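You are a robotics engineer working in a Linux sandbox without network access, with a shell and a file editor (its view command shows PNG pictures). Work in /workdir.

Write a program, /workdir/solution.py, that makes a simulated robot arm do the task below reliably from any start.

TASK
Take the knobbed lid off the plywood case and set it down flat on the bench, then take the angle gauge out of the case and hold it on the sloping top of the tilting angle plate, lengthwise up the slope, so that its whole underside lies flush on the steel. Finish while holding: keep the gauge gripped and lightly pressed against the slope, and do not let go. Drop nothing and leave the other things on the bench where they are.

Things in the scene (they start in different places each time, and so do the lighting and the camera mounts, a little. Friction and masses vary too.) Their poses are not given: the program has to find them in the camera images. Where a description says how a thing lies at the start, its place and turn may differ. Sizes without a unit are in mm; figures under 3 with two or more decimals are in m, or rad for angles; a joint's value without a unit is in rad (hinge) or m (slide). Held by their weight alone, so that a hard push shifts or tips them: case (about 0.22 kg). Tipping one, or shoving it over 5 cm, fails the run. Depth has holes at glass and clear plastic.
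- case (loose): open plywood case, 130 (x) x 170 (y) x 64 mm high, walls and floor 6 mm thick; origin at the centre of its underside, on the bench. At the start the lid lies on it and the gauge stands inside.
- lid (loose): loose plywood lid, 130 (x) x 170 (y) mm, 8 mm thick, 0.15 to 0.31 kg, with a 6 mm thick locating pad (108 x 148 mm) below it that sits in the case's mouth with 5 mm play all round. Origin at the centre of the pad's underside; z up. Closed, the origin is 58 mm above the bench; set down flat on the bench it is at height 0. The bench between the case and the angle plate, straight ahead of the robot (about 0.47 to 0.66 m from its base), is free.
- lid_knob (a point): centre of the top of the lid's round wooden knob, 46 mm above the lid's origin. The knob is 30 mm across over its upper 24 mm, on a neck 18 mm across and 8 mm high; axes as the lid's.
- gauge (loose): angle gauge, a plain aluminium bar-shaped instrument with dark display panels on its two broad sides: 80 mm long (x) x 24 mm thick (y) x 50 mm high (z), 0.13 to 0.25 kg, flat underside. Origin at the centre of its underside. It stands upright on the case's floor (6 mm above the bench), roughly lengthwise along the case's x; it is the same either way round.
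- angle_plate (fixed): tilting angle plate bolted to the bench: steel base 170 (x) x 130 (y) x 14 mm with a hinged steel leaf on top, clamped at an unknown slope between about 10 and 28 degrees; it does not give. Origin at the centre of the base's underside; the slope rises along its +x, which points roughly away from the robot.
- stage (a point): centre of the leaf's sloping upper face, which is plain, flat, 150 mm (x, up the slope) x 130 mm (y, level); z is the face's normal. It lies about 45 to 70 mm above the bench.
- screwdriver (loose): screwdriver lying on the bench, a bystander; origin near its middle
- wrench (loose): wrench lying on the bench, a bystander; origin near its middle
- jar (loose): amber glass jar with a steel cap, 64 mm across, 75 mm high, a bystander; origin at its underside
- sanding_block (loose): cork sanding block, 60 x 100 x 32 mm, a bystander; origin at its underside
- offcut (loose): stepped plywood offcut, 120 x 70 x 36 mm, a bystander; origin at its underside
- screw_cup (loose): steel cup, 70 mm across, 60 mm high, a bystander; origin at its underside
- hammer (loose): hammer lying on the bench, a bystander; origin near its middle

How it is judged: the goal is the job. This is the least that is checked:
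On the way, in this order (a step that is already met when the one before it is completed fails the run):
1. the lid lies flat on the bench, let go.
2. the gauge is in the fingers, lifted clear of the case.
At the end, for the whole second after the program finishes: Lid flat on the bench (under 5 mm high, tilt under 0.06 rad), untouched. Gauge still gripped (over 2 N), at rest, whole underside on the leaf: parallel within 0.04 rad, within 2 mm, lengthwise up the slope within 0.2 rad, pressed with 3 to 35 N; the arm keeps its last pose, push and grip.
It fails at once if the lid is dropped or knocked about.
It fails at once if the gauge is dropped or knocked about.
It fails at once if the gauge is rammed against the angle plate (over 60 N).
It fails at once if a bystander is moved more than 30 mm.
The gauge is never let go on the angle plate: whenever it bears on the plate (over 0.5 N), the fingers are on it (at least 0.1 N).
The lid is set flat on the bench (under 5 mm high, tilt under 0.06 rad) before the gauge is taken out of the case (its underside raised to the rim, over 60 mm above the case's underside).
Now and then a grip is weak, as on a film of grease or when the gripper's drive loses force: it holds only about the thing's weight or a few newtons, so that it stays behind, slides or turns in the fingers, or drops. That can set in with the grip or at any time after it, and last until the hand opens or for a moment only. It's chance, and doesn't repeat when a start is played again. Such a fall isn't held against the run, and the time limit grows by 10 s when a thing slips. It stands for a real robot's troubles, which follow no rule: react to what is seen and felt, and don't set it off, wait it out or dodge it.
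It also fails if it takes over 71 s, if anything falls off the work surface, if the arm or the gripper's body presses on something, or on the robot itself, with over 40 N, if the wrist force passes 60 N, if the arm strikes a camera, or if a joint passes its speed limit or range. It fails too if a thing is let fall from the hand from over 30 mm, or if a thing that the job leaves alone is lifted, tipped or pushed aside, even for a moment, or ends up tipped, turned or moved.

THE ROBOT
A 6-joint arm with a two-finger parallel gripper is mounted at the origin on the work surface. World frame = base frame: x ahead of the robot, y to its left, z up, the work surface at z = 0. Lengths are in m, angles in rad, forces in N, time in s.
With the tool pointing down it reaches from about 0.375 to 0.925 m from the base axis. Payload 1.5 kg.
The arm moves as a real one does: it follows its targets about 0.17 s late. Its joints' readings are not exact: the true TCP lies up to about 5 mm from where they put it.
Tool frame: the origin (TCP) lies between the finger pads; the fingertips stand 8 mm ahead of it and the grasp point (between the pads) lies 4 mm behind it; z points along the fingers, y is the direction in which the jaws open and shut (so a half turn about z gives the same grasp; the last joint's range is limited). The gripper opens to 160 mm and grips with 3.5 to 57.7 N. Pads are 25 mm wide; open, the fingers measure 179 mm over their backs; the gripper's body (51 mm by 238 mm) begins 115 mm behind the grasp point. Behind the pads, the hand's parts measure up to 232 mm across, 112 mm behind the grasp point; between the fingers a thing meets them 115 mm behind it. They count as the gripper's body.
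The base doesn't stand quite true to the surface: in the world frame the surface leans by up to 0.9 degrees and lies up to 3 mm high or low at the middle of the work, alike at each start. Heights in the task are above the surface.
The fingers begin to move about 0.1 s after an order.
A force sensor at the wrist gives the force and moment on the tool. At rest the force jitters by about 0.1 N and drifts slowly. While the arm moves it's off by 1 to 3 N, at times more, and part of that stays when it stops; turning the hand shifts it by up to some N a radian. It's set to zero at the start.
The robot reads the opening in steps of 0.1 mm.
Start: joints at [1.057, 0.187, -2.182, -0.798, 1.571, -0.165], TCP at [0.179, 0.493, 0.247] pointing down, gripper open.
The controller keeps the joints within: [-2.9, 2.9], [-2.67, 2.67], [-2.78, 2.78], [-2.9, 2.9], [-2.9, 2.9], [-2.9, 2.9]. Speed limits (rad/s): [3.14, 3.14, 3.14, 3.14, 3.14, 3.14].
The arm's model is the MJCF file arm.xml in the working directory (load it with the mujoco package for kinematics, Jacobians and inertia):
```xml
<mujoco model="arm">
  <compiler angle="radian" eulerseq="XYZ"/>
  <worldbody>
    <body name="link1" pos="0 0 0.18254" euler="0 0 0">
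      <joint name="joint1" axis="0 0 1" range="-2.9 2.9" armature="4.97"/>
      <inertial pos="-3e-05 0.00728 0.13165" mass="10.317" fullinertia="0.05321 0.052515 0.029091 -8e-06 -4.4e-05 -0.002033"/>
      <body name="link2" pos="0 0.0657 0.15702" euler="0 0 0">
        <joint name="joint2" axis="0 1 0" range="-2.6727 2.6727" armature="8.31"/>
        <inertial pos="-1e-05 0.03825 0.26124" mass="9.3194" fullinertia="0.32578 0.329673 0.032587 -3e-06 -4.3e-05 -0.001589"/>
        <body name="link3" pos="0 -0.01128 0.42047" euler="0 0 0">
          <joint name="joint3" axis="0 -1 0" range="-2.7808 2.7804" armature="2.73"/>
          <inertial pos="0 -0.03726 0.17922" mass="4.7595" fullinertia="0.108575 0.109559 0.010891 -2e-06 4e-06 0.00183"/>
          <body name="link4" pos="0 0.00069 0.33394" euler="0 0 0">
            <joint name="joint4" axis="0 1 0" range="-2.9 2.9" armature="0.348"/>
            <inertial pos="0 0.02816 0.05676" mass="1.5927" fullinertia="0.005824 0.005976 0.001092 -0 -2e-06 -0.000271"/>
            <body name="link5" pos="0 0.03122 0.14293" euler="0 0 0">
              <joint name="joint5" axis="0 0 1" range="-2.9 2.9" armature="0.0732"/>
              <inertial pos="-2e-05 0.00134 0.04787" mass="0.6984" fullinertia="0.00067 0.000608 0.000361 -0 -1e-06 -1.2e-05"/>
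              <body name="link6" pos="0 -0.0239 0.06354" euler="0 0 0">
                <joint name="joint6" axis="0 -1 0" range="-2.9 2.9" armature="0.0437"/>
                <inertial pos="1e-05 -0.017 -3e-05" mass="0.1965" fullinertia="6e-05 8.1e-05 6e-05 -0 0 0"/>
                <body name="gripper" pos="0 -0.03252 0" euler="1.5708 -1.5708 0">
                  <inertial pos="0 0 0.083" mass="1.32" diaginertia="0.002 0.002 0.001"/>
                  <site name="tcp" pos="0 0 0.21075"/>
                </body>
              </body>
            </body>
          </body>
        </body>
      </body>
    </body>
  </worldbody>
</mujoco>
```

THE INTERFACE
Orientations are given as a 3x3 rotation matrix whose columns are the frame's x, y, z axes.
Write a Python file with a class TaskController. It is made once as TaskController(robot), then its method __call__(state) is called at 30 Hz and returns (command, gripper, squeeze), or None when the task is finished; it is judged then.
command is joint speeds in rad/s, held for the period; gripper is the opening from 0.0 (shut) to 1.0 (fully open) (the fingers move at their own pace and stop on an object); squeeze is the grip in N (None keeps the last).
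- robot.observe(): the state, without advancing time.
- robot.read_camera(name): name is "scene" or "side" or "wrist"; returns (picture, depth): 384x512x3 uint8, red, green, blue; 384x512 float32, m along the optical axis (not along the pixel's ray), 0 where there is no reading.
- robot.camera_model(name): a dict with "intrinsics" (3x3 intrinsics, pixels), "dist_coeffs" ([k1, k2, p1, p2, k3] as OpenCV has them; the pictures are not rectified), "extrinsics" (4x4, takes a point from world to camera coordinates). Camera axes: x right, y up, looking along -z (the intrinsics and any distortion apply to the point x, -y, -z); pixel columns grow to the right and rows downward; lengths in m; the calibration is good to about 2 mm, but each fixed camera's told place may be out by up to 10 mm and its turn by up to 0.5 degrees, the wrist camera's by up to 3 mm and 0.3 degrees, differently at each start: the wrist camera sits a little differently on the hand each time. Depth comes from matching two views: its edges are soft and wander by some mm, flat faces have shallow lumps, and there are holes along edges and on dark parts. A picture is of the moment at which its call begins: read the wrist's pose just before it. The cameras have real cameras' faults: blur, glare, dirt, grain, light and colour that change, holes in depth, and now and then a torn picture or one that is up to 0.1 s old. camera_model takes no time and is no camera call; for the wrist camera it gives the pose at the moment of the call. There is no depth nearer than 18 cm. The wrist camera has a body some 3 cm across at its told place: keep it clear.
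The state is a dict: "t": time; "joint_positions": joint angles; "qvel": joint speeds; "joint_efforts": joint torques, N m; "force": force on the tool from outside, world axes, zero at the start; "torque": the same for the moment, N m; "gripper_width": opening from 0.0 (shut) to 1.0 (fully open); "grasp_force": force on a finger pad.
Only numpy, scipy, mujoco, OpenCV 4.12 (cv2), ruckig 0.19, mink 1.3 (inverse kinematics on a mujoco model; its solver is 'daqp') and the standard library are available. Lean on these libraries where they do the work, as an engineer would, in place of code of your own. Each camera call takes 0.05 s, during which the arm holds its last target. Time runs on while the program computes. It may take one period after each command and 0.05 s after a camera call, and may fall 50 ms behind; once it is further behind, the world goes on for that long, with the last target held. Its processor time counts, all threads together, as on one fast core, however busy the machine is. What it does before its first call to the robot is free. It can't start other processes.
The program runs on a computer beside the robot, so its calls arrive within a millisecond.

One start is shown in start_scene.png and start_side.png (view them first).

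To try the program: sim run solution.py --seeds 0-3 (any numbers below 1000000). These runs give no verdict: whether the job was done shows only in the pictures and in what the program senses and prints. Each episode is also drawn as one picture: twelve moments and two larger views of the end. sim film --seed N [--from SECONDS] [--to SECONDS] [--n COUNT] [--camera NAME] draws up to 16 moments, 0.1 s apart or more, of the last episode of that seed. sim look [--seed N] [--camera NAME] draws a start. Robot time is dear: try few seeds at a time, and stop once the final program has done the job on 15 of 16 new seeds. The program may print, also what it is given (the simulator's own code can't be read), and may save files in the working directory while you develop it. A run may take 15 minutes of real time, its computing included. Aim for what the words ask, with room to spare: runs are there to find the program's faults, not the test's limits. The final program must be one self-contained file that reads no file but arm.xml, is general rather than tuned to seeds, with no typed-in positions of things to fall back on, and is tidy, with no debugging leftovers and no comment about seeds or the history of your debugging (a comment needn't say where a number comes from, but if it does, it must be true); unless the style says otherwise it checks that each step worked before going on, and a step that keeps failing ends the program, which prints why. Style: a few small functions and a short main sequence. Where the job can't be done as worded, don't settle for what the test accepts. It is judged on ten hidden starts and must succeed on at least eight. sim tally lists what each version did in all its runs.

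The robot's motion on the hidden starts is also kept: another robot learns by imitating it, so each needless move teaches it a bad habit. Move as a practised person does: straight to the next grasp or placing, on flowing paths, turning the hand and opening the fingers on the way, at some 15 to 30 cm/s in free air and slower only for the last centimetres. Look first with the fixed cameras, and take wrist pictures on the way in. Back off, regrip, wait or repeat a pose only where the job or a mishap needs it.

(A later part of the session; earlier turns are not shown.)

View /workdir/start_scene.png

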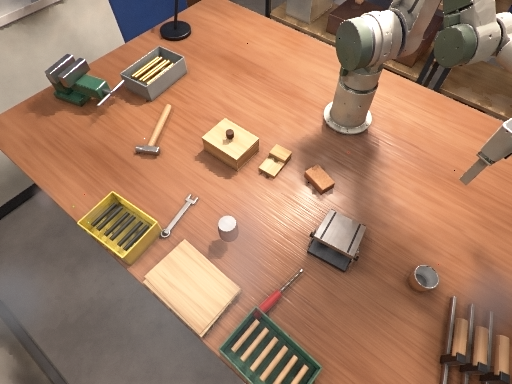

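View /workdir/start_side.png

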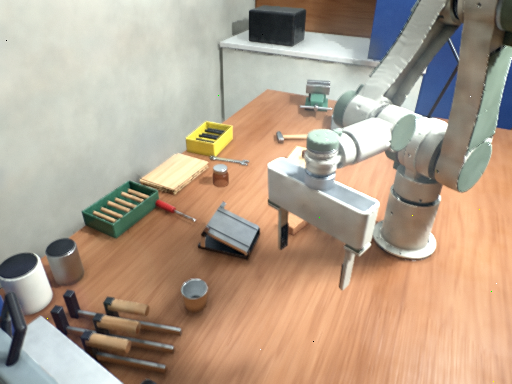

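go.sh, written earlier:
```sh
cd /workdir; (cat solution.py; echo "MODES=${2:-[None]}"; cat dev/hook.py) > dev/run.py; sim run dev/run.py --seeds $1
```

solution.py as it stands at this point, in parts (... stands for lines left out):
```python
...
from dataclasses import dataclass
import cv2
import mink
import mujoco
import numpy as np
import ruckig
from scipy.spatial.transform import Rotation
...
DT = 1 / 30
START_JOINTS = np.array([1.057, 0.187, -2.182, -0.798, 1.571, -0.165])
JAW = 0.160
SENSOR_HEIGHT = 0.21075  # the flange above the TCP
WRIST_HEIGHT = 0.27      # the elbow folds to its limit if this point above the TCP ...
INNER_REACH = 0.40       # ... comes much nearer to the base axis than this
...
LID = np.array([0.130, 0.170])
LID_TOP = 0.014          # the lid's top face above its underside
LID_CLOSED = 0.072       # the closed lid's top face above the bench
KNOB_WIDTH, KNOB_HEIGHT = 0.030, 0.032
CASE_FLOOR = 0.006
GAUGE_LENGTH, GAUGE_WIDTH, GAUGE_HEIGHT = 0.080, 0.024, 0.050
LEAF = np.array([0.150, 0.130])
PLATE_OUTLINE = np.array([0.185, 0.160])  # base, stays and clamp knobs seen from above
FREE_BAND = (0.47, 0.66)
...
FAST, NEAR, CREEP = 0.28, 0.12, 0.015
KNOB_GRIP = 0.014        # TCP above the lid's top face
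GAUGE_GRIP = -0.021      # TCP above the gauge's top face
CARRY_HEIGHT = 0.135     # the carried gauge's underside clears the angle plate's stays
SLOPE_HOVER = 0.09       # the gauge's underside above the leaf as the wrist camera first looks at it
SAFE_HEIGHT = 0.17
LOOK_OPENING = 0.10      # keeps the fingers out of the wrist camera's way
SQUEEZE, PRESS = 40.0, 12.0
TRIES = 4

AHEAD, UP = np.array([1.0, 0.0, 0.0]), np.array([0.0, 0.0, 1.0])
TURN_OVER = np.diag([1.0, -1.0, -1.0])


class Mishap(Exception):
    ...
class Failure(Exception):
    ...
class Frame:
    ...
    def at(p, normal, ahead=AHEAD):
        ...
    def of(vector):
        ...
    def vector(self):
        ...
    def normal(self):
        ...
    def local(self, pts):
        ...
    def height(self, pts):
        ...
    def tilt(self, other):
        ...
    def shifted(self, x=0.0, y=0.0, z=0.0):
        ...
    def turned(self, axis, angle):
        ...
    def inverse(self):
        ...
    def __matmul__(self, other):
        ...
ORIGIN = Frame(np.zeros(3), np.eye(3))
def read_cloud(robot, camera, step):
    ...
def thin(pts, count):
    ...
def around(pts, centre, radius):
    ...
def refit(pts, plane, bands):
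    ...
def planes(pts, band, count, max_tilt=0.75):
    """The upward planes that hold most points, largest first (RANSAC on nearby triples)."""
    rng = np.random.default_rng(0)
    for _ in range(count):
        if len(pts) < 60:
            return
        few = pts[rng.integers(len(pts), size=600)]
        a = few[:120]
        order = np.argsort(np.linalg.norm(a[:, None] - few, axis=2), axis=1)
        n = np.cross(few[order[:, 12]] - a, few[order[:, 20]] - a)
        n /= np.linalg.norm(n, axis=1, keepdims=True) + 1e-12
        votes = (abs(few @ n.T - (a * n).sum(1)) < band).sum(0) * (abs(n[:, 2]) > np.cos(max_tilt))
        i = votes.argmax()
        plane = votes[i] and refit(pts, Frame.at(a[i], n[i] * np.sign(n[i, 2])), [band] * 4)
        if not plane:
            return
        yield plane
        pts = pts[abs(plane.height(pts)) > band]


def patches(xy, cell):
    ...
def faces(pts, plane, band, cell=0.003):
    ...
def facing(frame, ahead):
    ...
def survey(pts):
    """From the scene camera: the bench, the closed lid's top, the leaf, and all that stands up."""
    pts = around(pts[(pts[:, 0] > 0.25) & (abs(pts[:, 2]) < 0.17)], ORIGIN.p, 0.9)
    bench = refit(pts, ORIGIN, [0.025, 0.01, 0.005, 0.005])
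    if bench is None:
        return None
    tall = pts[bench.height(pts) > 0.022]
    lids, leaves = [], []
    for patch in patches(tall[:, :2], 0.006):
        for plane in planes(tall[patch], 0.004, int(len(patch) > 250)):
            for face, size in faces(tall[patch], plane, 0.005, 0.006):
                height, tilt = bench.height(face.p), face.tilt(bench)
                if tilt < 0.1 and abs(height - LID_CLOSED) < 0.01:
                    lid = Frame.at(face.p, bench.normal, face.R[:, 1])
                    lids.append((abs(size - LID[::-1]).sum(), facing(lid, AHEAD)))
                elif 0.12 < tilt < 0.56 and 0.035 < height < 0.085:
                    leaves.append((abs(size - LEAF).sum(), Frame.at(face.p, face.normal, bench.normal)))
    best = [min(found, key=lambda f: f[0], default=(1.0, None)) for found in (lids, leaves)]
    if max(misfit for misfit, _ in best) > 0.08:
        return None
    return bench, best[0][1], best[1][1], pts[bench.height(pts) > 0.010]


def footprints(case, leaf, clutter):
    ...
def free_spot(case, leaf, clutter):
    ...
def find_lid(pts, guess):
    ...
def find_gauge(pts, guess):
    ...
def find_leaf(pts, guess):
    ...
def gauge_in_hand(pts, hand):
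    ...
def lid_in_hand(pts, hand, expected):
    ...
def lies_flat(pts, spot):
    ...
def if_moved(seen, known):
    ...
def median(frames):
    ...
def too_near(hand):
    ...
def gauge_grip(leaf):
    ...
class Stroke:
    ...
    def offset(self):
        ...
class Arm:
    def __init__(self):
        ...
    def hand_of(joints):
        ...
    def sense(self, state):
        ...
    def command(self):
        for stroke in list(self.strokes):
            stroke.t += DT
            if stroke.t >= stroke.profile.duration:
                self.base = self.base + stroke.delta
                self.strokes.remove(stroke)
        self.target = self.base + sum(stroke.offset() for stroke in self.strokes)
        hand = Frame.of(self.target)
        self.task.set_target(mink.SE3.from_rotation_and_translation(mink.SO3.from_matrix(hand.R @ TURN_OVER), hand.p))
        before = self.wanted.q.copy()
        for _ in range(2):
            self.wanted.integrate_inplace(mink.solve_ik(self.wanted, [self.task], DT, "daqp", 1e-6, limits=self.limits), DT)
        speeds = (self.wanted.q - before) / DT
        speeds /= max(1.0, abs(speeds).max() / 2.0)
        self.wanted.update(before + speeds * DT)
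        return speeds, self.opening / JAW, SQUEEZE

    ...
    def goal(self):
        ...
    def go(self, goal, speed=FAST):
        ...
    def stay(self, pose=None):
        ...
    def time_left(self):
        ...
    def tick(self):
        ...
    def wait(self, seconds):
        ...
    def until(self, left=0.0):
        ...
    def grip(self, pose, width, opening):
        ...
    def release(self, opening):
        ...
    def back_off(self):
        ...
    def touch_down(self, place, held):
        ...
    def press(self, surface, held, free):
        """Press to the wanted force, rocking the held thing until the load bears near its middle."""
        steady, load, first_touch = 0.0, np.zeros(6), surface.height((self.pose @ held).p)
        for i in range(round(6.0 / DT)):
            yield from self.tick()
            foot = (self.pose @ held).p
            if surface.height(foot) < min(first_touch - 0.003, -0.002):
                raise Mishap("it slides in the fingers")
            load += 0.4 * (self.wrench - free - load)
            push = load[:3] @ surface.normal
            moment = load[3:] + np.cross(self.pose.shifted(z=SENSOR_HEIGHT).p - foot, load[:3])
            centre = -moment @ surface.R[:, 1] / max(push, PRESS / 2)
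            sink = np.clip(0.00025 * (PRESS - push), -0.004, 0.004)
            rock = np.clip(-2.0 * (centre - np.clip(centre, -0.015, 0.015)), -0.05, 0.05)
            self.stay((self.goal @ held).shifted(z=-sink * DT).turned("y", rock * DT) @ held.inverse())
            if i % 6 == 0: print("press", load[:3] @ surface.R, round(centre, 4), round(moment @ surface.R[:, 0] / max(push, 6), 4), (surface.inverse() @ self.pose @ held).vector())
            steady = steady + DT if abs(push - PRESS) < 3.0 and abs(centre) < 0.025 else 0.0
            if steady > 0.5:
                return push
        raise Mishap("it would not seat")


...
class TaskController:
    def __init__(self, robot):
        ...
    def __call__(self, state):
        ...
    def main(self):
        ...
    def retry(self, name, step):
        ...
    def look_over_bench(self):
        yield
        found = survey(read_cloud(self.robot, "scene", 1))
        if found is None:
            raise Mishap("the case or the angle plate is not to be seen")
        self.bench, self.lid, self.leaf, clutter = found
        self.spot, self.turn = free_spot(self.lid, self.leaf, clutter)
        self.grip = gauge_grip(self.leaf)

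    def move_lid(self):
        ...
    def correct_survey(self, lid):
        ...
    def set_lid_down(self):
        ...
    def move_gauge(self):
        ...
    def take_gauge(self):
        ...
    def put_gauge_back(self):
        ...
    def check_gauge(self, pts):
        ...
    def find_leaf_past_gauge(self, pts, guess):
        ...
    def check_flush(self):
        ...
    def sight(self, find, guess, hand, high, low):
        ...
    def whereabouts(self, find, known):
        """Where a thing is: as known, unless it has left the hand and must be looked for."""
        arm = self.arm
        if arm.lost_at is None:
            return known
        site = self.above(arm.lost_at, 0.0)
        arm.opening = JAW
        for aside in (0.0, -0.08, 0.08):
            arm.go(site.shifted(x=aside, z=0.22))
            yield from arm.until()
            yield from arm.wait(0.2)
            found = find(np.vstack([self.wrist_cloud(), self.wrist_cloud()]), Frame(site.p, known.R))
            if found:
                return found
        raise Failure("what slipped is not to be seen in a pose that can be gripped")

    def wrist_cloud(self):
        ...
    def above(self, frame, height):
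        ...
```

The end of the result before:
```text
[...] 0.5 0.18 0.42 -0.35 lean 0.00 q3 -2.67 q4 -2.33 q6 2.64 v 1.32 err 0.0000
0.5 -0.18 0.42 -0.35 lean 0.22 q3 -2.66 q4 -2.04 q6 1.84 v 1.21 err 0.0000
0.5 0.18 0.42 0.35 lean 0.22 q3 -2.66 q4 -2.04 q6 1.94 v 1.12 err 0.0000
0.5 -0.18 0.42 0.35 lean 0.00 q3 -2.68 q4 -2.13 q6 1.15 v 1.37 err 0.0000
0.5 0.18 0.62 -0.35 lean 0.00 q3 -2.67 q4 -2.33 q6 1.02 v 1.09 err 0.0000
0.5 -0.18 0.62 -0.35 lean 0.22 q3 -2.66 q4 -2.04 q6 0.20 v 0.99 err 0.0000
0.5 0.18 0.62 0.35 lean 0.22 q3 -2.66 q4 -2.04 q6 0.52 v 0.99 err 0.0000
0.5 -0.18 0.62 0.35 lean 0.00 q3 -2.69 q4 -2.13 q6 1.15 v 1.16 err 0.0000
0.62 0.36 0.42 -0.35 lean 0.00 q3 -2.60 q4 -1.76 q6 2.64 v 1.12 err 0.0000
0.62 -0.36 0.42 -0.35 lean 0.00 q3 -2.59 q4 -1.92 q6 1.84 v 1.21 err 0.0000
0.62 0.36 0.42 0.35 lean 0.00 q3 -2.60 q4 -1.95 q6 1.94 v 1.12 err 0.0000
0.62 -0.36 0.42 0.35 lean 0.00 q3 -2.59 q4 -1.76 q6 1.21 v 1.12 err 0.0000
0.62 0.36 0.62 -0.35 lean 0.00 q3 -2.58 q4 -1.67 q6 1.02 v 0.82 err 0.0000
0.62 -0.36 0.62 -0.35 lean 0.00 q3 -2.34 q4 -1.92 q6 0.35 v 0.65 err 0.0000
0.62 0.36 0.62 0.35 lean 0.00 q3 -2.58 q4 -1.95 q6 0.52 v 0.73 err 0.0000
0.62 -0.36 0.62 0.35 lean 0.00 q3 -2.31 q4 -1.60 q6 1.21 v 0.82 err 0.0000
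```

```bash
cd /workdir; sh dev/go.sh 11 | grep -v -e drawn; (cat solution.py; echo "MODES=[None]"; cat dev/hook.py; cat <<'E'
def gauge_grip(leaf): return ORIGIN.shifted(z=GAUGE_HEIGHT+GAUGE_GRIP).turned("y",leaf.tilt(ORIGIN)).inverse()
_cf=_TC.check_flush; _n=[]
def _f(s):
    r=_cf(s); _n.append(1)
    if len(_n)==1: raise Mishap("forced")
    return r
_TC.check_flush=_f
E
) > dev/run2.py; sim run dev/run2.py --seeds 10
```

```text
seed 11: ran (19.6 s)
  peaks (forces smoothed over 0.04 s; joint_speed as a share of its limit): {'wrist_N': 21.37, 'joint_speed': 0.24}
  printed:
    /workdir/dev/log_022.pkl None
    spot 0.035110651193055675 -1.1 [0.565  0.1205 0.    ]
      in hand [-0.     -0.     -0.0156 -0.      0.0004 -0.0021]
      in hand [ 0.0097  0.     -0.0269  0.     -0.3459  0.    ]
      in hand [ 0.0097  0.     -0.0267  0.     -0.3466  0.    ]
      in hand [ 0.0097  0.     -0.0268  0.     -0.3487  0.    ]
      in hand [ 0.0098  0.     -0.0268  0.     -0.35    0.    ]
    press [-0.9803  0.5012  7.262 ] -0.0039 0.0205 [ 0.0005 -0.0005 -0.0013  0.0012 -0.0017 -0.0012]
    press [-1.9899  0.8385 12.6504] 0.0004 0.0141 [ 0.0007 -0.0006 -0.0012  0.0013 -0.0017 -0.0017]
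    press [-0.7913 -0.1591  5.4594] 0.014 0.0149 [ 0.0007 -0.0006 -0.0012  0.0009 -0.0008 -0.0014]
    press [-0.8232 -0.429   5.8602] 0.0149 0.012 [ 0.0007 -0.0006 -0.0012  0.0007 -0.0008 -0.0013]
    press [-1.6194 -0.4436 10.2492] 0.008 0.0148 [ 0.0008 -0.0007 -0.0012  0.0013 -0.0013 -0.0014]
    press [-2.8136  0.4067 17.3004] -0.0035 0.0153 [ 0.0009 -0.0007 -0.0012  0.0019 -0.0024 -0.0017]
    press [-2.8943  0.3921 17.5827] -0.0049 0.0166 [ 0.001  -0.0007 -0.0012  0.002  -0.0024 -0.0017]
    press [-2.4144  0.2522 16.0982] -0.0063 0.0149 [ 0.0009 -0.0007 -0.0012  0.002  -0.0024 -0.0017]
    press [-2.2515 -0.1654 11.7646] -0.0007 0.0154 [ 0.0009 -0.0007 -0.0012  0.0018 -0.0021 -0.0016]
    press [-1.702  -0.527   9.6309] -0.0017 0.017 [ 0.001  -0.0007 -0.0012  0.0017 -0.0023 -0.0014]
      in hand [ 0.0096  0.     -0.0269  0.     -0.3448  0.    ]
    flush [ 0.0008 -0.0007 -0.0007  0.0016  0.0049 -0.0014] [ 0.01    0.     -0.0272  0.     -0.3521  0.    ]
    Done: the gauge is held on the slope with 9 N, parallel within 0.005 rad as seen.
1 run
seed 10: ran (35.82 s)
  peaks (forces smoothed over 0.04 s; joint_speed as a share of its limit): {'wrist_N': 12.38, 'joint_speed': 0.49}
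  printed:
    /workdir/dev/log_023.pkl None
    spot 0.03553229382402465 0.0 [0.575  0.0675 0.    ]
      in hand [-0.0001  0.     -0.0156  0.      0.0082  0.0011]
      in hand [ 0.0136  0.     -0.0259  0.     -0.4842  0.    ]
      in hand [ 0.014   0.     -0.0257  0.     -0.4974  0.    ]
      in hand [ 0.014   0.     -0.0258  0.     -0.4986  0.    ]
      in hand [ 0.0138  0.     -0.0257  0.     -0.4939  0.    ]
    press [-0.2338  0.8711  2.7597] 0.0032 -0.0115 [-0.     -0.0011 -0.0006  0.0011  0.001  -0.0025]
    press [-0.7386 -0.4516  5.8353] 0.0042 0.0128 [ 0.0002 -0.0019 -0.0006  0.0014  0.0007 -0.0037]
    press [-0.6517 -0.861   6.1018] 0.0035 0.0011 [ 0.0004 -0.0016 -0.0006  0.001   0.0003 -0.0027]
    press [-0.5804 -1.0778  7.1203] -0.0054 -0.0011 [ 0.0005 -0.0015 -0.0006  0.0008  0.     -0.0024]
    press [-0.8579 -0.8713  8.1087] -0.0068 -0.0025 [ 0.0005 -0.0015 -0.0006  0.0007 -0.0001 -0.0023]
    press [-0.6987  0.5764 11.9402] -0.0074 0.0001 [ 0.0005 -0.0015 -0.0006  0.0008 -0.0001 -0.0024]
    press [-0.5954  0.953  12.9866] -0.0087 0.0013 [ 0.0005 -0.0015 -0.0006  0.0008 -0.     -0.0025]
      in hand [ 0.0137  0.     -0.0257  0.     -0.4905  0.    ]
    flush [ 0.0003 -0.0015 -0.0008  0.0007  0.0033 -0.0024] [ 0.0137  0.     -0.0255  0.     -0.4938  0.    ]
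    gauge: forced
      in hand [ 0.0139  0.     -0.0259  0.     -0.4933  0.    ]
      in hand [ 0.013   0.     -0.0258  0.     -0.4685  0.    ]
      in hand [ 0.0135  0.     -0.0255  0.     -0.4871  0.    ]
      in hand [ 0.0136  0.     -0.0257  0.     -0.486   0.    ]
      in hand [ 0.0134  0.     -0.0256  0.     -0.483   0.    ]
    press [-0.2551  0.9536  5.169 ] -0.0015 0.0096 [ 0.0001 -0.002  -0.0009  0.0026  0.0012 -0.0044]
    press [-1.1118  0.4925  7.8753] -0.0001 -0.0005 [ 0.0003 -0.0026 -0.0009  0.0028  0.0015 -0.0049]
    press [-0.2999 -0.595   5.7251] -0.0118 -0.0083 [ 0.0006 -0.0022 -0.0009  0.0019  0.0003 -0.0028]
    press [ 0.2583 -0.6343  6.6667] -0.0201 -0.0127 [ 0.0006 -0.0022 -0.0009  0.0013 -0.0001 -0.0023]
    press [0.2233 0.3924 9.1556] -0.0134 -0.0131 [ 0.0005 -0.0021 -0.0009  0.0009  0.0008 -0.0016]
    press [ 0.115   1.4854 11.0997] -0.0101 -0.0078 [ 0.0005 -0.0022 -0.0009  0.0005  0.0012 -0.0015]
    press [ 0.0489  1.7577 11.4139] -0.0099 -0.0078 [ 0.0005 -0.0022 -0.0009  0.0005  0.0012 -0.0015]
      in hand [ 0.0134  0.     -0.0255  0.     -0.4838  0.    ]
    flush [ 0.0002 -0.0022 -0.0008  0.0005  0.0112 -0.0015] [ 0.0137  0.     -0.0255  0.     -0.4938  0.    ]
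    Done: the gauge is held on the slope with 11 N, parallel within 0.011 rad as seen.
seed 10 drawn, picture: /workdir/pics/film_30_10.png
1 run
```

```bash
cd /workdir; python - <<'E'
import re
s=open('solution.py').read()
def rep(a,b):
    global s
    assert s.count(a)==1,(a,s.count(a)); s=s.replace(a,b)
s="".join(l for l in s.splitlines(True) if not re.search(r'print\("(press|flush|spot|  in hand)',l))
rep("for i in range(round(6.0","for _ in range(round(7.0")
rep("sink = np.clip(0.00025 * (PRESS - push), -0.004, 0.004)","sink = np.clip(0.00017 * (PRESS - push), -0.003, 0.003) * (abs(PRESS - push) > 1.5)")
rep("40.0, 12.0","40.0, 13.0")
rep('''        self.task.set_target(mink.SE3.from_rotation_and_translation(mink.SO3.from_matrix(hand.R @ TURN_OVER), hand.p))
''','''        tool = mink.SO3.from_matrix(hand.R @ TURN_OVER)
        self.task.set_target(mink.SE3.from_rotation_and_translation(tool, hand.p))
''')
rep('''            self.wanted.integrate_inplace(mink.solve_ik(self.wanted, [self.task], DT, "daqp", 1e-6, limits=self.limits), DT)
''','''            step = mink.solve_ik(self.wanted, [self.task], DT, "daqp", 1e-6, limits=self.limits)
            self.wanted.integrate_inplace(step, DT)
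''')
rep('''        plane = votes[i] and refit(pts, Frame.at(a[i], n[i] * np.sign(n[i, 2])), [band] * 4)
        if not plane:
''','''        plane = refit(pts, Frame.at(a[i], n[i] * np.sign(n[i, 2])), [band] * 4) if votes[i] else None
        if plane is None:
''')
rep('''        for plane in planes(tall[patch], 0.004, int(len(patch) > 250)):
''','''        if len(patch) < 250:
            continue
        for plane in planes(tall[patch], 0.004, 1):
''')
rep("what slipped is not to be seen in a pose that can be gripped","what slipped is out of sight or has fallen over")
rep('''        yield
        found = survey(read_cloud(self.robot, "scene", 1))''','''        yield from self.arm.tick()
        found = survey(read_cloud(self.robot, "scene", 1))''')
open('solution.py','w').write(s)
E
cat solution.py; wc solution.py
```

```text
"""Take the lid off the case, then hold the angle gauge flush on the angle plate.

The scene camera gives rough poses, the wrist camera refines them on the way in, and the
force sensor ends each placing. The steps are generators that yield once per control period.
All frames have z up; the hand's is the tool frame turned over about its x axis.
"""
from dataclasses import dataclass

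import cv2
import mink
import mujoco
import numpy as np
import ruckig
from scipy.spatial.transform import Rotation

# The robot (m, rad, s, N)
DT = 1 / 30
START_JOINTS = np.array([1.057, 0.187, -2.182, -0.798, 1.571, -0.165])
JAW = 0.160
SENSOR_HEIGHT = 0.21075  # the flange above the TCP
WRIST_HEIGHT = 0.27      # the elbow folds to its limit if this point above the TCP ...
INNER_REACH = 0.40       # ... comes much nearer to the base axis than this

# The things
LID = np.array([0.130, 0.170])
LID_TOP = 0.014          # the lid's top face above its underside
LID_CLOSED = 0.072       # the closed lid's top face above the bench
KNOB_WIDTH, KNOB_HEIGHT = 0.030, 0.032
CASE_FLOOR = 0.006
GAUGE_LENGTH, GAUGE_WIDTH, GAUGE_HEIGHT = 0.080, 0.024, 0.050
LEAF = np.array([0.150, 0.130])
PLATE_OUTLINE = np.array([0.185, 0.160])  # base, stays and clamp knobs seen from above
FREE_BAND = (0.47, 0.66)

# How the job is done
FAST, NEAR, CREEP = 0.28, 0.12, 0.015
KNOB_GRIP = 0.014        # TCP above the lid's top face
GAUGE_GRIP = -0.021      # TCP above the gauge's top face
CARRY_HEIGHT = 0.135     # the carried gauge's underside clears the angle plate's stays
SLOPE_HOVER = 0.09       # the gauge's underside above the leaf as the wrist camera first looks at it
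SAFE_HEIGHT = 0.17
LOOK_OPENING = 0.10      # keeps the fingers out of the wrist camera's way
SQUEEZE, PRESS = 40.0, 13.0
TRIES = 4

AHEAD, UP = np.array([1.0, 0.0, 0.0]), np.array([0.0, 0.0, 1.0])
TURN_OVER = np.diag([1.0, -1.0, -1.0])


class Mishap(Exception):
    """A step went wrong and may be tried again."""


class Failure(Exception):
    """The job can't go on."""


@dataclass
class Frame:
    p: np.ndarray
    R: np.ndarray

    @staticmethod
    def at(p, normal, ahead=AHEAD):
        x = ahead - normal * (ahead @ normal)
        x = x / np.linalg.norm(x)
        return Frame(p, np.column_stack([x, np.cross(normal, x), normal]))

    @staticmethod
    def of(vector):
        return Frame(vector[:3].copy(), Rotation.from_euler("ZYX", vector[3:]).as_matrix())

    def vector(self):
        return np.r_[self.p, Rotation.from_matrix(self.R).as_euler("ZYX")]

    @property
    def normal(self):
        return self.R[:, 2]

    def local(self, pts):
        return (pts - self.p) @ self.R

    def height(self, pts):
        return (pts - self.p) @ self.normal

    def tilt(self, other):
        return np.arccos(min(1.0, self.normal @ other.normal))

    def shifted(self, x=0.0, y=0.0, z=0.0):
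        return Frame(self.p + self.R @ (x, y, z), self.R)

    def turned(self, axis, angle):
        return Frame(self.p, self.R @ Rotation.from_euler(axis, angle).as_matrix())

    def inverse(self):
        return Frame(-self.p @ self.R, self.R.T)

    def __matmul__(self, other):
        return Frame(self.p + self.R @ other.p, self.R @ other.R)


ORIGIN = Frame(np.zeros(3), np.eye(3))


# ---------------------------------------------------------------- seeing

def read_cloud(robot, camera, step):
    """World points from every step-th depth pixel."""
    model = robot.camera_model(camera)
    depth = robot.read_camera(camera)[1][::step, ::step]
    v, u = np.nonzero(depth)
    pixels = np.column_stack([u, v]).astype(np.float32)[:, None] * step
    xy = cv2.undistortPoints(pixels, model["intrinsics"], model["dist_coeffs"])[:, 0]
    pts = np.column_stack([xy[:, 0], -xy[:, 1], -np.ones_like(xy[:, 0])]) * depth[v, u, None]
    to_camera = model["extrinsics"].astype(np.float32)
    return (pts - to_camera[:3, 3]) @ to_camera[:3, :3]


def thin(pts, count):
    return pts[::max(1, len(pts) // count)]


def around(pts, centre, radius):
    return pts[np.hypot(*(pts[:, :2] - centre[:2]).T) < radius]


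def refit(pts, plane, bands):
    """Fit a plane again and again to the points within narrowing bands of it."""
    pts = thin(pts, 3000)
    for band in bands:
        near = pts[abs(plane.height(pts)) < band]
        if len(near) < 30:
            return None
        normal = np.linalg.eigh(np.cov(near.T))[1][:, 0]
        plane = Frame.at(near.mean(0), normal * np.sign(normal[2]))
    return plane


def planes(pts, band, count, max_tilt=0.75):
    """The upward planes that hold most points, largest first (RANSAC on nearby triples)."""
    rng = np.random.default_rng(0)
    for _ in range(count):
        if len(pts) < 60:
            return
        few = pts[rng.integers(len(pts), size=600)]
        a = few[:120]
        order = np.argsort(np.linalg.norm(a[:, None] - few, axis=2), axis=1)
        n = np.cross(few[order[:, 12]] - a, few[order[:, 20]] - a)
        n /= np.linalg.norm(n, axis=1, keepdims=True) + 1e-12
        votes = (abs(few @ n.T - (a * n).sum(1)) < band).sum(0) * (abs(n[:, 2]) > np.cos(max_tilt))
        i = votes.argmax()
        plane = refit(pts, Frame.at(a[i], n[i] * np.sign(n[i, 2])), [band] * 4) if votes[i] else None
        if plane is None:
            return
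        yield plane
        pts = pts[abs(plane.height(pts)) > band]


def patches(xy, cell):
    """Index arrays of the connected areas among 2-D points, without thin lines and specks."""
    if len(xy) < 20:
        return []
    ij = ((xy - xy.min(0)) / cell).astype(int) + 3
    grid = np.zeros(ij.max(0) + 4, np.uint8)
    grid[tuple(ij.T)] = 1
    grid = cv2.morphologyEx(grid, cv2.MORPH_CLOSE, np.ones((3, 3), np.uint8))
    grid = cv2.morphologyEx(grid, cv2.MORPH_OPEN, np.ones((3, 3), np.uint8))
    labels = cv2.connectedComponents(grid)[1][tuple(ij.T)]
    return [np.flatnonzero(labels == i) for i in np.flatnonzero(np.bincount(labels) >= 20) if i]


def faces(pts, plane, band, cell=0.003):
    """(centre frame, size) of each flat area in a plane; x is along the longer side."""
    xy = plane.local(pts[abs(plane.height(pts)) < band])[:, :2]
    for patch in patches(xy, cell):
        centre, size, angle = cv2.minAreaRect(xy[patch].astype(np.float32))
        angle = np.radians(angle + 90 * (size[0] < size[1]))
        yield plane.shifted(*centre).turned("z", angle), np.sort(size)[::-1]


def facing(frame, ahead):
    """The frame or its half turn, whichever points more nearly along `ahead`."""
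    return frame if frame.R[:, 0] @ ahead > 0 else frame.turned("z", np.pi)


def survey(pts):
    """From the scene camera: the bench, the closed lid's top, the leaf, and all that stands up."""
    pts = around(pts[(pts[:, 0] > 0.25) & (abs(pts[:, 2]) < 0.17)], ORIGIN.p, 0.9)
    bench = refit(pts, ORIGIN, [0.025, 0.01, 0.005, 0.005])
    if bench is None:
        return None
    tall = pts[bench.height(pts) > 0.022]
    lids, leaves = [], []
    for patch in patches(tall[:, :2], 0.006):
        if len(patch) < 250:
            continue
        for plane in planes(tall[patch], 0.004, 1):
            for face, size in faces(tall[patch], plane, 0.005, 0.006):
                height, tilt = bench.height(face.p), face.tilt(bench)
                if tilt < 0.1 and abs(height - LID_CLOSED) < 0.01:
                    lid = Frame.at(face.p, bench.normal, face.R[:, 1])
                    lids.append((abs(size - LID[::-1]).sum(), facing(lid, AHEAD)))
                elif 0.12 < tilt < 0.56 and 0.035 < height < 0.085:
                    leaves.append((abs(size - LEAF).sum(), Frame.at(face.p, face.normal, bench.normal)))
    best = [min(found, key=lambda f: f[0], default=(1.0, None)) for found in (lids, leaves)]
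    if max(misfit for misfit, _ in best) > 0.08:
        return None
    return bench, best[0][1], best[1][1], pts[bench.height(pts) > 0.010]


def footprints(case, leaf, clutter):
    """Points of all that stands on the bench. The case and the plate, blurred in depth, get true outlines."""
    side, one = np.linspace(-1, 1, 20), np.ones(20)
    square = np.vstack([np.c_[side, one], np.c_[side, -one], np.c_[one, side], np.c_[-one, side]])
    outlines = []
    for frame, size in ((case, LID), (Frame.at(leaf.p, UP, leaf.R[:, 0]).shifted(x=0.012), PLATE_OUTLINE)):
        clutter = clutter[(abs(frame.local(clutter)[:, :2]) > size / 2 + 0.04).any(1)]
        outlines.append(frame.p[:2] + (square * size / 2) @ frame.R[:2, :2].T)
    cells, counts = np.unique(np.round(clutter[:, :2] / 0.012), axis=0, return_counts=True)
    return np.vstack(outlines + [cells[counts > 2] * 0.012])


def free_spot(case, leaf, clutter):
    """A place for the lid in the free band between case and plate, and the turn that it needs to fit."""
    xs = np.mean(FREE_BAND) + np.arange(-2, 3) * 0.01
    spots = np.stack(np.meshgrid(xs, np.linspace(case.p[1], leaf.p[1], 60)[10:-10]), -1).reshape(-1, 2)
    offsets = around(footprints(case, leaf, clutter), spots.mean(0), 0.35) - spots[:, None]
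    options = []
    for turn in np.arange(-17, 5) * 0.1:
        turned = case.turned("z", turn).R[:2, :2]
        beyond = abs(offsets @ turned) - LID / 2
        gaps = np.maximum(beyond[..., 0], beyond[..., 1]).min(1)
        gaps[abs(spots[:, 0] - np.mean(FREE_BAND)) + abs(turned[0]) @ LID / 2 > np.ptp(FREE_BAND) / 2] = -1.0
        merit = np.minimum(gaps, 0.035) - 0.02 * np.linalg.norm(spots - case.p[:2], axis=1) - 0.003 * abs(turn)
        options.append((merit.max(), gaps[merit.argmax()], turn, np.r_[spots[merit.argmax()], 0.0]))
    _, gap, turn, spot = max(options, key=lambda option: option[0])
    if gap < 0.005:
        raise Failure("no room on the bench for the lid")
    return spot, turn


def find_lid(pts, guess):
    """The lid's top face, centred under the knob, wherever it lies near the guess."""
    pts = around(pts, guess.p, 0.22)
    for plane in planes(pts, 0.002, 5):
        for knob, across in faces(pts, plane.shifted(z=KNOB_HEIGHT), 0.003):
            if abs(across - KNOB_WIDTH).max() > 0.009:
                continue
            for face, size in faces(around(pts, knob.p, 0.12), plane, 0.003):
                if abs(size[0] - LID[1]) < 0.04 and np.linalg.norm(face.local(knob.p)[:2]) < 0.04:
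                    return facing(Frame(knob.shifted(z=-KNOB_HEIGHT).p, face.R).turned("z", np.pi / 2), guess.R[:, 0])
    return None


def find_gauge(pts, guess):
    """The top face of the gauge standing near the guess: in the case, on the bench or on the lid."""
    bench = refit(pts, ORIGIN, [0.02, 0.005, 0.002])
    if bench is None:
        return None
    pts = around(pts, guess.p, 0.22)
    for support in (CASE_FLOOR, 0.0, LID_TOP):
        for face, size in faces(pts, bench.shifted(z=support + GAUGE_HEIGHT), 0.003):
            if abs(size[0] - GAUGE_LENGTH) < 0.012 and abs(size[1] - GAUGE_WIDTH) < 0.007:
                return facing(face, guess.R[:, 0])
    return None


def find_leaf(pts, guess):
    """The leaf's centre, x up the slope. Its lower end is hidden, so the upper edge places it."""
    inner = pts[(abs(guess.local(pts)) < np.r_[LEAF / 2 - 0.015, 0.018]).all(1)]
    plane = refit(inner, guess, [0.018, 0.006, 0.003, 0.002])
    if len(inner) < 400 or plane is None or plane.tilt(guess) > 0.1:
        return None
    leaf = Frame.at(guess.p - plane.normal * plane.height(guess.p), plane.normal, guess.R[:, 0])
    level = refit(pts, ORIGIN, [0.02, 0.005, 0.002]) or ORIGIN
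    leaf = Frame.at(leaf.p, leaf.normal, level.normal)
    local = leaf.local(around(pts, leaf.p, 0.12))
    lo, hi = np.percentile(local[abs(local[:, 2]) < 0.002, :2], [1, 99], axis=0)
    offset = np.array([hi[0] - LEAF[0] / 2, (lo[1] + hi[1]) / 2])
    return leaf.shifted(*offset) if abs(offset).max() < 0.03 else leaf


def gauge_in_hand(pts, hand):
    """The gauge's underside in the hand frame, from its top face. The pads only let it slide and pitch."""
    local = hand.local(pts)
    local = local[(abs(local[:, 1]) < 0.007) & (np.linalg.norm(local, axis=1) < 0.06)]
    for plane in planes(local, 0.0015, 1, max_tilt=0.9):
        top = Frame(plane.p * (1, 0, 1), ORIGIN.turned("y", np.arctan2(plane.normal[0], plane.normal[2])).R)
        along = top.local(local[abs(top.height(local)) < 0.0015])[:, 0]
        if len(along) > 80 and np.ptp(along) > 0.02:
            return top.shifted(x=top.local(ORIGIN.p)[0], z=-GAUGE_HEIGHT)
    return None


def lid_in_hand(pts, hand, expected):
    """The lid's top face in the hand frame."""
    local = hand.local(pts)
    local = local[(local[:, 0] > 0.02) & (np.linalg.norm(local, axis=1) < 0.07)]
    top = refit(local, expected, [0.03, 0.005, 0.002])
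    return top and Frame(-top.normal * top.height(ORIGIN.p), top.R)


def lies_flat(pts, spot):
    """Whether the lid's top face at the spot is level with the bench around it, at the right height."""
    bench = refit(pts, spot.shifted(z=-LID_TOP), [0.008, 0.004, 0.002])
    top = refit(around(pts, spot.p, 0.06), spot, [0.015, 0.004, 0.002])
    return bool(bench and top) and top.tilt(bench) < 0.04 and bench.height(top.p) < LID_TOP + 0.004


def if_moved(seen, known):
    """What was seen, if it differs from what was known by more than the camera's scatter."""
    moved = seen and (seen.tilt(known) > 0.035 or abs(known.height(seen.p)) > 0.003)
    return seen if moved else known


def median(frames):
    """The middle of several sightings, which drops a stale or torn picture."""
    return frames[0] @ Frame.of(np.median([(frames[0].inverse() @ f).vector() for f in frames], axis=0))


# ---------------------------------------------------------------- moving

def too_near(hand):
    """How much farther from the base the hand would have to be for the elbow's comfort."""
    return INNER_REACH - np.linalg.norm(hand.shifted(z=WRIST_HEIGHT).p[:2])


def gauge_grip(leaf):
    """The gauge's underside in the hand frame: square, or leaning if the slope is too near for that."""
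    for lean in np.linspace(0.0, leaf.tilt(ORIGIN), 12):
        hand = ORIGIN.shifted(z=GAUGE_HEIGHT + GAUGE_GRIP).turned("y", lean)
        if too_near(leaf.shifted(z=SLOPE_HOVER) @ hand) < 0:
            break
    return hand.inverse()


@dataclass(eq=False)
class Stroke:
    """One smooth displacement of the hand. Strokes that overlap in time add up to a flowing path."""
    delta: np.ndarray
    bow: np.ndarray
    profile: ruckig.Trajectory
    t: float = 0.0

    def offset(self):
        share = self.profile.at_time(self.t)[0][0]
        return self.delta * share + self.bow * 4 * share * (1 - share)


class Arm:
    def __init__(self):
        model = mujoco.MjModel.from_xml_path("arm.xml")
        self.wanted = mink.Configuration(model, START_JOINTS)
        self.sensed = mink.Configuration(model, START_JOINTS)
        self.task = mink.FrameTask("tcp", "site", position_cost=1.0, orientation_cost=0.3)
        self.limits = [mink.ConfigurationLimit(model)]
        self.target = self.hand_of(self.wanted).vector()
        self.opening = JAW
< truncated lines 359-368 >
...sense(self, state):
        self.sensed.update(state["joint_positions"])
        self.pose = self.hand_of(self.sensed)
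        self.wrench = np.r_[state["force"], state["torque"]]
        self.width = state["gripper_width"] * JAW
        self.grip_force = state["grasp_force"]
        if self.holding and self.width < self.holding - 0.008:
            self.holding, self.lost_at = None, self.pose

    def command(self):
        for stroke in list(self.strokes):
            stroke.t += DT
            if stroke.t >= stroke.profile.duration:
                self.base = self.base + stroke.delta
                self.strokes.remove(stroke)
        self.target = self.base + sum(stroke.offset() for stroke in self.strokes)
        hand = Frame.of(self.target)
        tool = mink.SO3.from_matrix(hand.R @ TURN_OVER)
        self.task.set_target(mink.SE3.from_rotation_and_translation(tool, hand.p))
        before = self.wanted.q.copy()
        for _ in range(2):
            step = mink.solve_ik(self.wanted, [self.task], DT, "daqp", 1e-6, limits=self.limits)
            self.wanted.integrate_inplace(step, DT)
        speeds = (self.wanted.q - before) / DT
        speeds /= max(1.0, abs(speeds).max() / 2.0)
        self.wanted.update(before + speeds * DT)
        return speeds, self.opening / JAW, SQUEEZE

    @property
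    def goal(self):
        """Where the hand will be when all strokes have run."""
        return Frame.of(self.base + sum(stroke.delta for stroke in self.strokes))

    def go(self, goal, speed=FAST):
        start = self.goal.vector()
        delta = goal.vector() - start
        bow = np.zeros(6)
        if np.linalg.norm(delta[:2]) > 0.25:  # swing out only as far as the elbow needs
            middle = start[:2] + delta[:2] / 2
            swing = max(too_near(Frame.of(start + s * delta)) / (4 * s * (1 - s)) for s in (0.25, 0.5, 0.75))
            bow[:2] = middle / np.linalg.norm(middle) * max(0.0, swing)
        length = max(np.linalg.norm(delta[:3]), 0.25 * np.linalg.norm(delta[3:]), 1e-4)
        plan, profile = ruckig.InputParameter(1), ruckig.Trajectory(1)
        plan.current_position, plan.target_position = [0.0], [1.0]
        plan.max_velocity, plan.max_acceleration, plan.max_jerk = [speed / length], [0.7 / length], [4.0 / length]
        ruckig.Ruckig(1).calculate(plan, profile)
        self.strokes.append(Stroke(delta, bow, profile))

    def stay(self, pose=None):
        """Drop all strokes and hold the given pose, or else the present target."""
        self.strokes = []
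        self.base = self.target if pose is None else pose.vector()

    def time_left(self):
        return max((stroke.profile.duration - stroke.t for stroke in self.strokes), default=0.0)

    def tick(self):
        was_holding = self.holding
        yield
        if was_holding and not self.holding:
            raise Mishap("it slipped out of the fingers")

    def wait(self, seconds):
        for _ in range(round(seconds / DT)):
            yield from self.tick()

    def until(self, left=0.0):
        """Run until the strokes have this many seconds left; back off from anything in the way."""
        calm = self.wrench[:3]
        while self.time_left() > left:
            yield from self.tick()
            calm = calm + 0.1 * (self.wrench[:3] - calm)
            if np.linalg.norm(self.wrench[:3] - calm) > 14.0:
                self.stay(self.pose)
                raise Mishap("the hand met something on the way")
            if np.linalg.norm(self.hand_of(self.wanted).p - self.target[:3]) > 0.01:
                self.stay(self.hand_of(self.wanted))
                raise Mishap("out of reach")

    def grip(self, pose, width, opening):
        self.opening = opening
        self.go(pose, NEAR)
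        yield from self.until()
        self.opening = 0.0
        for _ in range(round(1.2 / DT)):
            yield
            if self.grip_force > SQUEEZE / 2:
                break
        if self.grip_force < SQUEEZE / 2 or abs(self.width - width) > 0.005:
            raise Mishap(f"bad grip ({self.width * 1000:.0f} mm, {self.grip_force:.0f} N)")
        self.holding, self.lost_at = width, None
        yield from self.wait(0.1)

    def release(self, opening):
        self.holding, self.opening = None, opening
        yield from self.wait(0.3)

    def back_off(self):
        """Rise clear of everything, with empty fingers opened a little."""
        self.stay()
        if not self.holding and not self.opening:
            self.opening = self.width + 0.02
            yield from self.wait(0.3)
        self.go(Frame(np.r_[self.goal.p[:2], max(self.goal.p[2], SAFE_HEIGHT)], self.goal.R))
        while self.time_left() > 0.2:
            yield

    def touch_down(self, place, held):
        """Lower the held frame onto the place, creeping at the last. Returns the wrench before contact."""
        self.go(place.shifted(z=0.010) @ held.inverse(), NEAR)
        yield from self.until(0.2)
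        self.go(place.shifted(z=-0.014) @ held.inverse(), CREEP)
        history = [self.wrench] * 7
        while self.time_left():
            yield from self.tick()
            history.append(self.wrench)
            free = np.mean(history[-8:-3], axis=0)
            enough = 2.5 if place.height((self.pose @ held).p) < 0.006 else 7.0
            if (self.wrench - free)[:3] @ place.normal > enough:
                self.stay(Frame(self.pose.p, self.goal.R))
                return free
        raise Mishap("felt no contact")

    def press(self, surface, held, free):
        """Press to the wanted force, rocking the held thing until the load bears near its middle."""
        steady, load, first_touch = 0.0, np.zeros(6), surface.height((self.pose @ held).p)
        for _ in range(round(7.0 / DT)):
            yield from self.tick()
            foot = (self.pose @ held).p
            if surface.height(foot) < min(first_touch - 0.003, -0.002):
                raise Mishap("it slides in the fingers")
            load += 0.4 * (self.wrench - free - load)
            push = load[:3] @ surface.normal
            moment = load[3:] + np.cross(self.pose.shifted(z=SENSOR_HEIGHT).p - foot, load[:3])
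            centre = -moment @ surface.R[:, 1] / max(push, PRESS / 2)
            sink = np.clip(0.00017 * (PRESS - push), -0.003, 0.003) * (abs(PRESS - push) > 1.5)
            rock = np.clip(-2.0 * (centre - np.clip(centre, -0.015, 0.015)), -0.05, 0.05)
            self.stay((self.goal @ held).shifted(z=-sink * DT).turned("y", rock * DT) @ held.inverse())
            steady = steady + DT if abs(push - PRESS) < 3.0 and abs(centre) < 0.025 else 0.0
            if steady > 0.5:
                return push
        raise Mishap("it would not seat")


# ---------------------------------------------------------------- the job

class TaskController:
    def __init__(self, robot):
        self.robot, self.arm = robot, Arm()
        self.bench = self.lid = self.gauge = self.leaf = None  # frames of their top faces
        self.spot = self.turn = None  # where the lid goes, and how far it is turned on the way
        self.grip = self.held = None  # the gauge's underside in the hand frame, as planned and as it is
        self.script = self.main()

    def __call__(self, state):
        self.arm.sense(state)
        try:
            next(self.script)
        except StopIteration:
            return None
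        except Failure as why:
            print("Stopped:", why)
            return None
        return self.arm.command()

    def main(self):
        yield from self.retry("survey", self.look_over_bench)
        yield from self.retry("lid", self.move_lid)
        yield from self.retry("gauge", self.move_gauge)

    def retry(self, name, step):
        for _ in range(TRIES):
            try:
                return (yield from step())
            except Mishap as why:
                print(f"{name}: {why}")
            yield from self.arm.back_off()
        raise Failure(f"the {name} step failed {TRIES} times")

    def look_over_bench(self):
        yield from self.arm.tick()
        found = survey(read_cloud(self.robot, "scene", 1))
        if found is None:
            raise Mishap("the case or the angle plate is not to be seen")
        self.bench, self.lid, self.leaf, clutter = found
        self.spot, self.turn = free_spot(self.lid, self.leaf, clutter)
        self.grip = gauge_grip(self.leaf)

    def move_lid(self):
        arm = self.arm
        if not arm.holding:
            lid = yield from self.whereabouts(find_lid, self.lid)
            if lid.tilt(self.bench) < 0.03 and self.bench.height(lid.p) < LID_TOP + 0.004:
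                arm.lost_at = None
                return  # it slipped and landed flat on the bench
            # The knob is round: take it turned back, so that the hand ends up facing as the case does.
            hand = ORIGIN.shifted(z=KNOB_GRIP).turned("z", -self.turn)
            arm.opening = LOOK_OPENING
            lid = yield from self.sight(find_lid, lid, hand, 0.095, 0.045)
            if self.gauge is None:
                self.correct_survey(lid)
            yield from arm.grip(lid @ hand, KNOB_WIDTH, 0.07)
        yield from self.set_lid_down()

    def correct_survey(self, lid):
        """The wrist camera's sighting of the closed lid shows how far the scene camera is out."""
        error = lid.p - self.lid.p
        self.lid, self.spot, self.leaf = lid, self.spot + error, Frame(self.leaf.p + error, self.leaf.R)
        self.bench = lid.shifted(z=-LID_CLOSED)
        self.gauge = self.bench.shifted(z=CASE_FLOOR + GAUGE_HEIGHT)

    def set_lid_down(self):
        arm = self.arm
        spot = self.above(Frame(self.spot, self.lid.R), LID_TOP)
        clear = LID_CLOSED + 0.035 + KNOB_GRIP
        arm.go(self.above(arm.goal, clear), NEAR)
        yield from arm.until(0.27)
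        arm.go(self.above(spot, clear))
        yield from arm.until(0.35)
        held = ORIGIN.shifted(z=-KNOB_GRIP)
        held = if_moved(lid_in_hand(self.wrist_cloud(), arm.pose, held), held)
        yield from arm.touch_down(spot, held)
        yield from arm.release(0.07)
        if not lies_flat(self.wrist_cloud(), spot):
            arm.lost_at = arm.pose
            raise Mishap("it does not lie flat")
        arm.go(arm.goal.shifted(z=0.12))
        yield from arm.until(0.4)

    def move_gauge(self):
        if self.arm.holding:
            yield from self.put_gauge_back()
        yield from self.take_gauge()
        self.leaf = yield from self.sight(self.find_leaf_past_gauge, self.leaf, self.held.inverse(), SLOPE_HOVER, 0.04)
        free = yield from self.arm.touch_down(self.leaf, self.held)
        push = yield from self.arm.press(self.leaf, self.held, free)
        tilt = self.check_flush()
        print(f"Done: the gauge is held on the slope with {push:.0f} N, parallel within {tilt:.3f} rad as seen.")

    def take_gauge(self):
        arm = self.arm
        guess = yield from self.whereabouts(find_gauge, self.gauge)
        arm.opening = LOOK_OPENING
        self.gauge = yield from self.sight(find_gauge, guess, ORIGIN, 0.11, 0.05)
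        foot, self.held = self.gauge.shifted(z=-GAUGE_HEIGHT), self.grip
        yield from arm.grip(foot @ self.held.inverse(), GAUGE_WIDTH, 0.05)
        arm.go(self.above(foot, CARRY_HEIGHT) @ self.held.inverse())
        yield from arm.until(0.4)
        self.check_gauge(self.wrist_cloud())

    def put_gauge_back(self):
        """Stand the gauge where it came from, so that it can be gripped afresh."""
        arm, place = self.arm, self.gauge.shifted(z=-GAUGE_HEIGHT)
        arm.go(self.above(place, CARRY_HEIGHT) @ self.held.inverse())
        yield from arm.until(0.2)
        self.held = if_moved(gauge_in_hand(self.wrist_cloud(), arm.pose), self.held)
        yield from arm.touch_down(place, self.held)
        yield from arm.release(0.05)
        yield from arm.back_off()

    def check_gauge(self, pts):
        """Follow small slips of the gauge in the fingers; after large ones it needs a new grip."""
        seen = gauge_in_hand(pts, self.arm.pose)
        self.held = if_moved(seen, self.held)
        if np.linalg.norm(self.held.p - self.grip.p) > 0.016 or self.held.tilt(self.grip) > 0.25:
            raise Mishap("it has shifted far in the fingers")
        if self.arm.grip_force < SQUEEZE / 4:
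            raise Mishap("the grip has gone weak")
        return seen or self.held

    def find_leaf_past_gauge(self, pts, guess):
        self.check_gauge(pts)
        return find_leaf(pts, guess)

    def check_flush(self):
        pts = self.wrist_cloud()
        foot = self.arm.pose @ self.check_gauge(pts[self.leaf.height(pts) > 0.005])
        if foot.tilt(self.leaf) > 0.04 or abs(self.leaf.height(foot.p)) > 0.004:
            raise Mishap("it is not flush on the slope")
        return foot.tilt(self.leaf)

    def sight(self, find, guess, hand, high, low):
        """Fly in `high` above the hand's pose on the guess and sink to `low`, steering by wrist pictures."""
        arm, sightings, unused = self.arm, [], np.zeros((0, 3))
        arm.go(guess.shifted(z=high) @ hand)
        yield from arm.until(0.3)
        arm.go(guess.shifted(z=low) @ hand, NEAR / 2)
        yield from arm.wait(0.17)
        for _ in range(7):
            yield from arm.wait(0.1)
            pts = self.wrist_cloud()
            found = find(np.vstack([unused, pts]), guess)  # a second picture fills holes in the first
            unused = pts[:0] if found else pts
            if found:
                sightings.append(found)
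                guess = median(sightings)
                arm.go(guess.shifted(z=low) @ hand, NEAR)
            if len(sightings) == 3:
                break
        if not sightings:
            raise Mishap("not found in the wrist pictures")
        while arm.time_left() and np.linalg.norm(guess.local(arm.target[:3])[:2] - hand.p[:2]) > 0.005:
            yield from arm.tick()
        return guess

    def whereabouts(self, find, known):
        """Where a thing is: as known, unless it has left the hand and must be looked for."""
        arm = self.arm
        if arm.lost_at is None:
            return known
        site = self.above(arm.lost_at, 0.0)
        arm.opening = JAW
        for aside in (0.0, -0.08, 0.08):
            arm.go(site.shifted(x=aside, z=0.22))
            yield from arm.until()
            yield from arm.wait(0.2)
            found = find(np.vstack([self.wrist_cloud(), self.wrist_cloud()]), Frame(site.p, known.R))
            if found:
                return found
        raise Failure("what slipped is out of sight or has fallen over")

    def wrist_cloud(self):
        return read_cloud(self.robot, "wrist", 2)

    def above(self, frame, height):
        """A level frame with this one's place and heading, at a height over the bench."""
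        return Frame.at(frame.p + UP * (height - self.bench.height(frame.p)), self.bench.normal, frame.R[:, 0])
  694  3424 30327 solution.py
```

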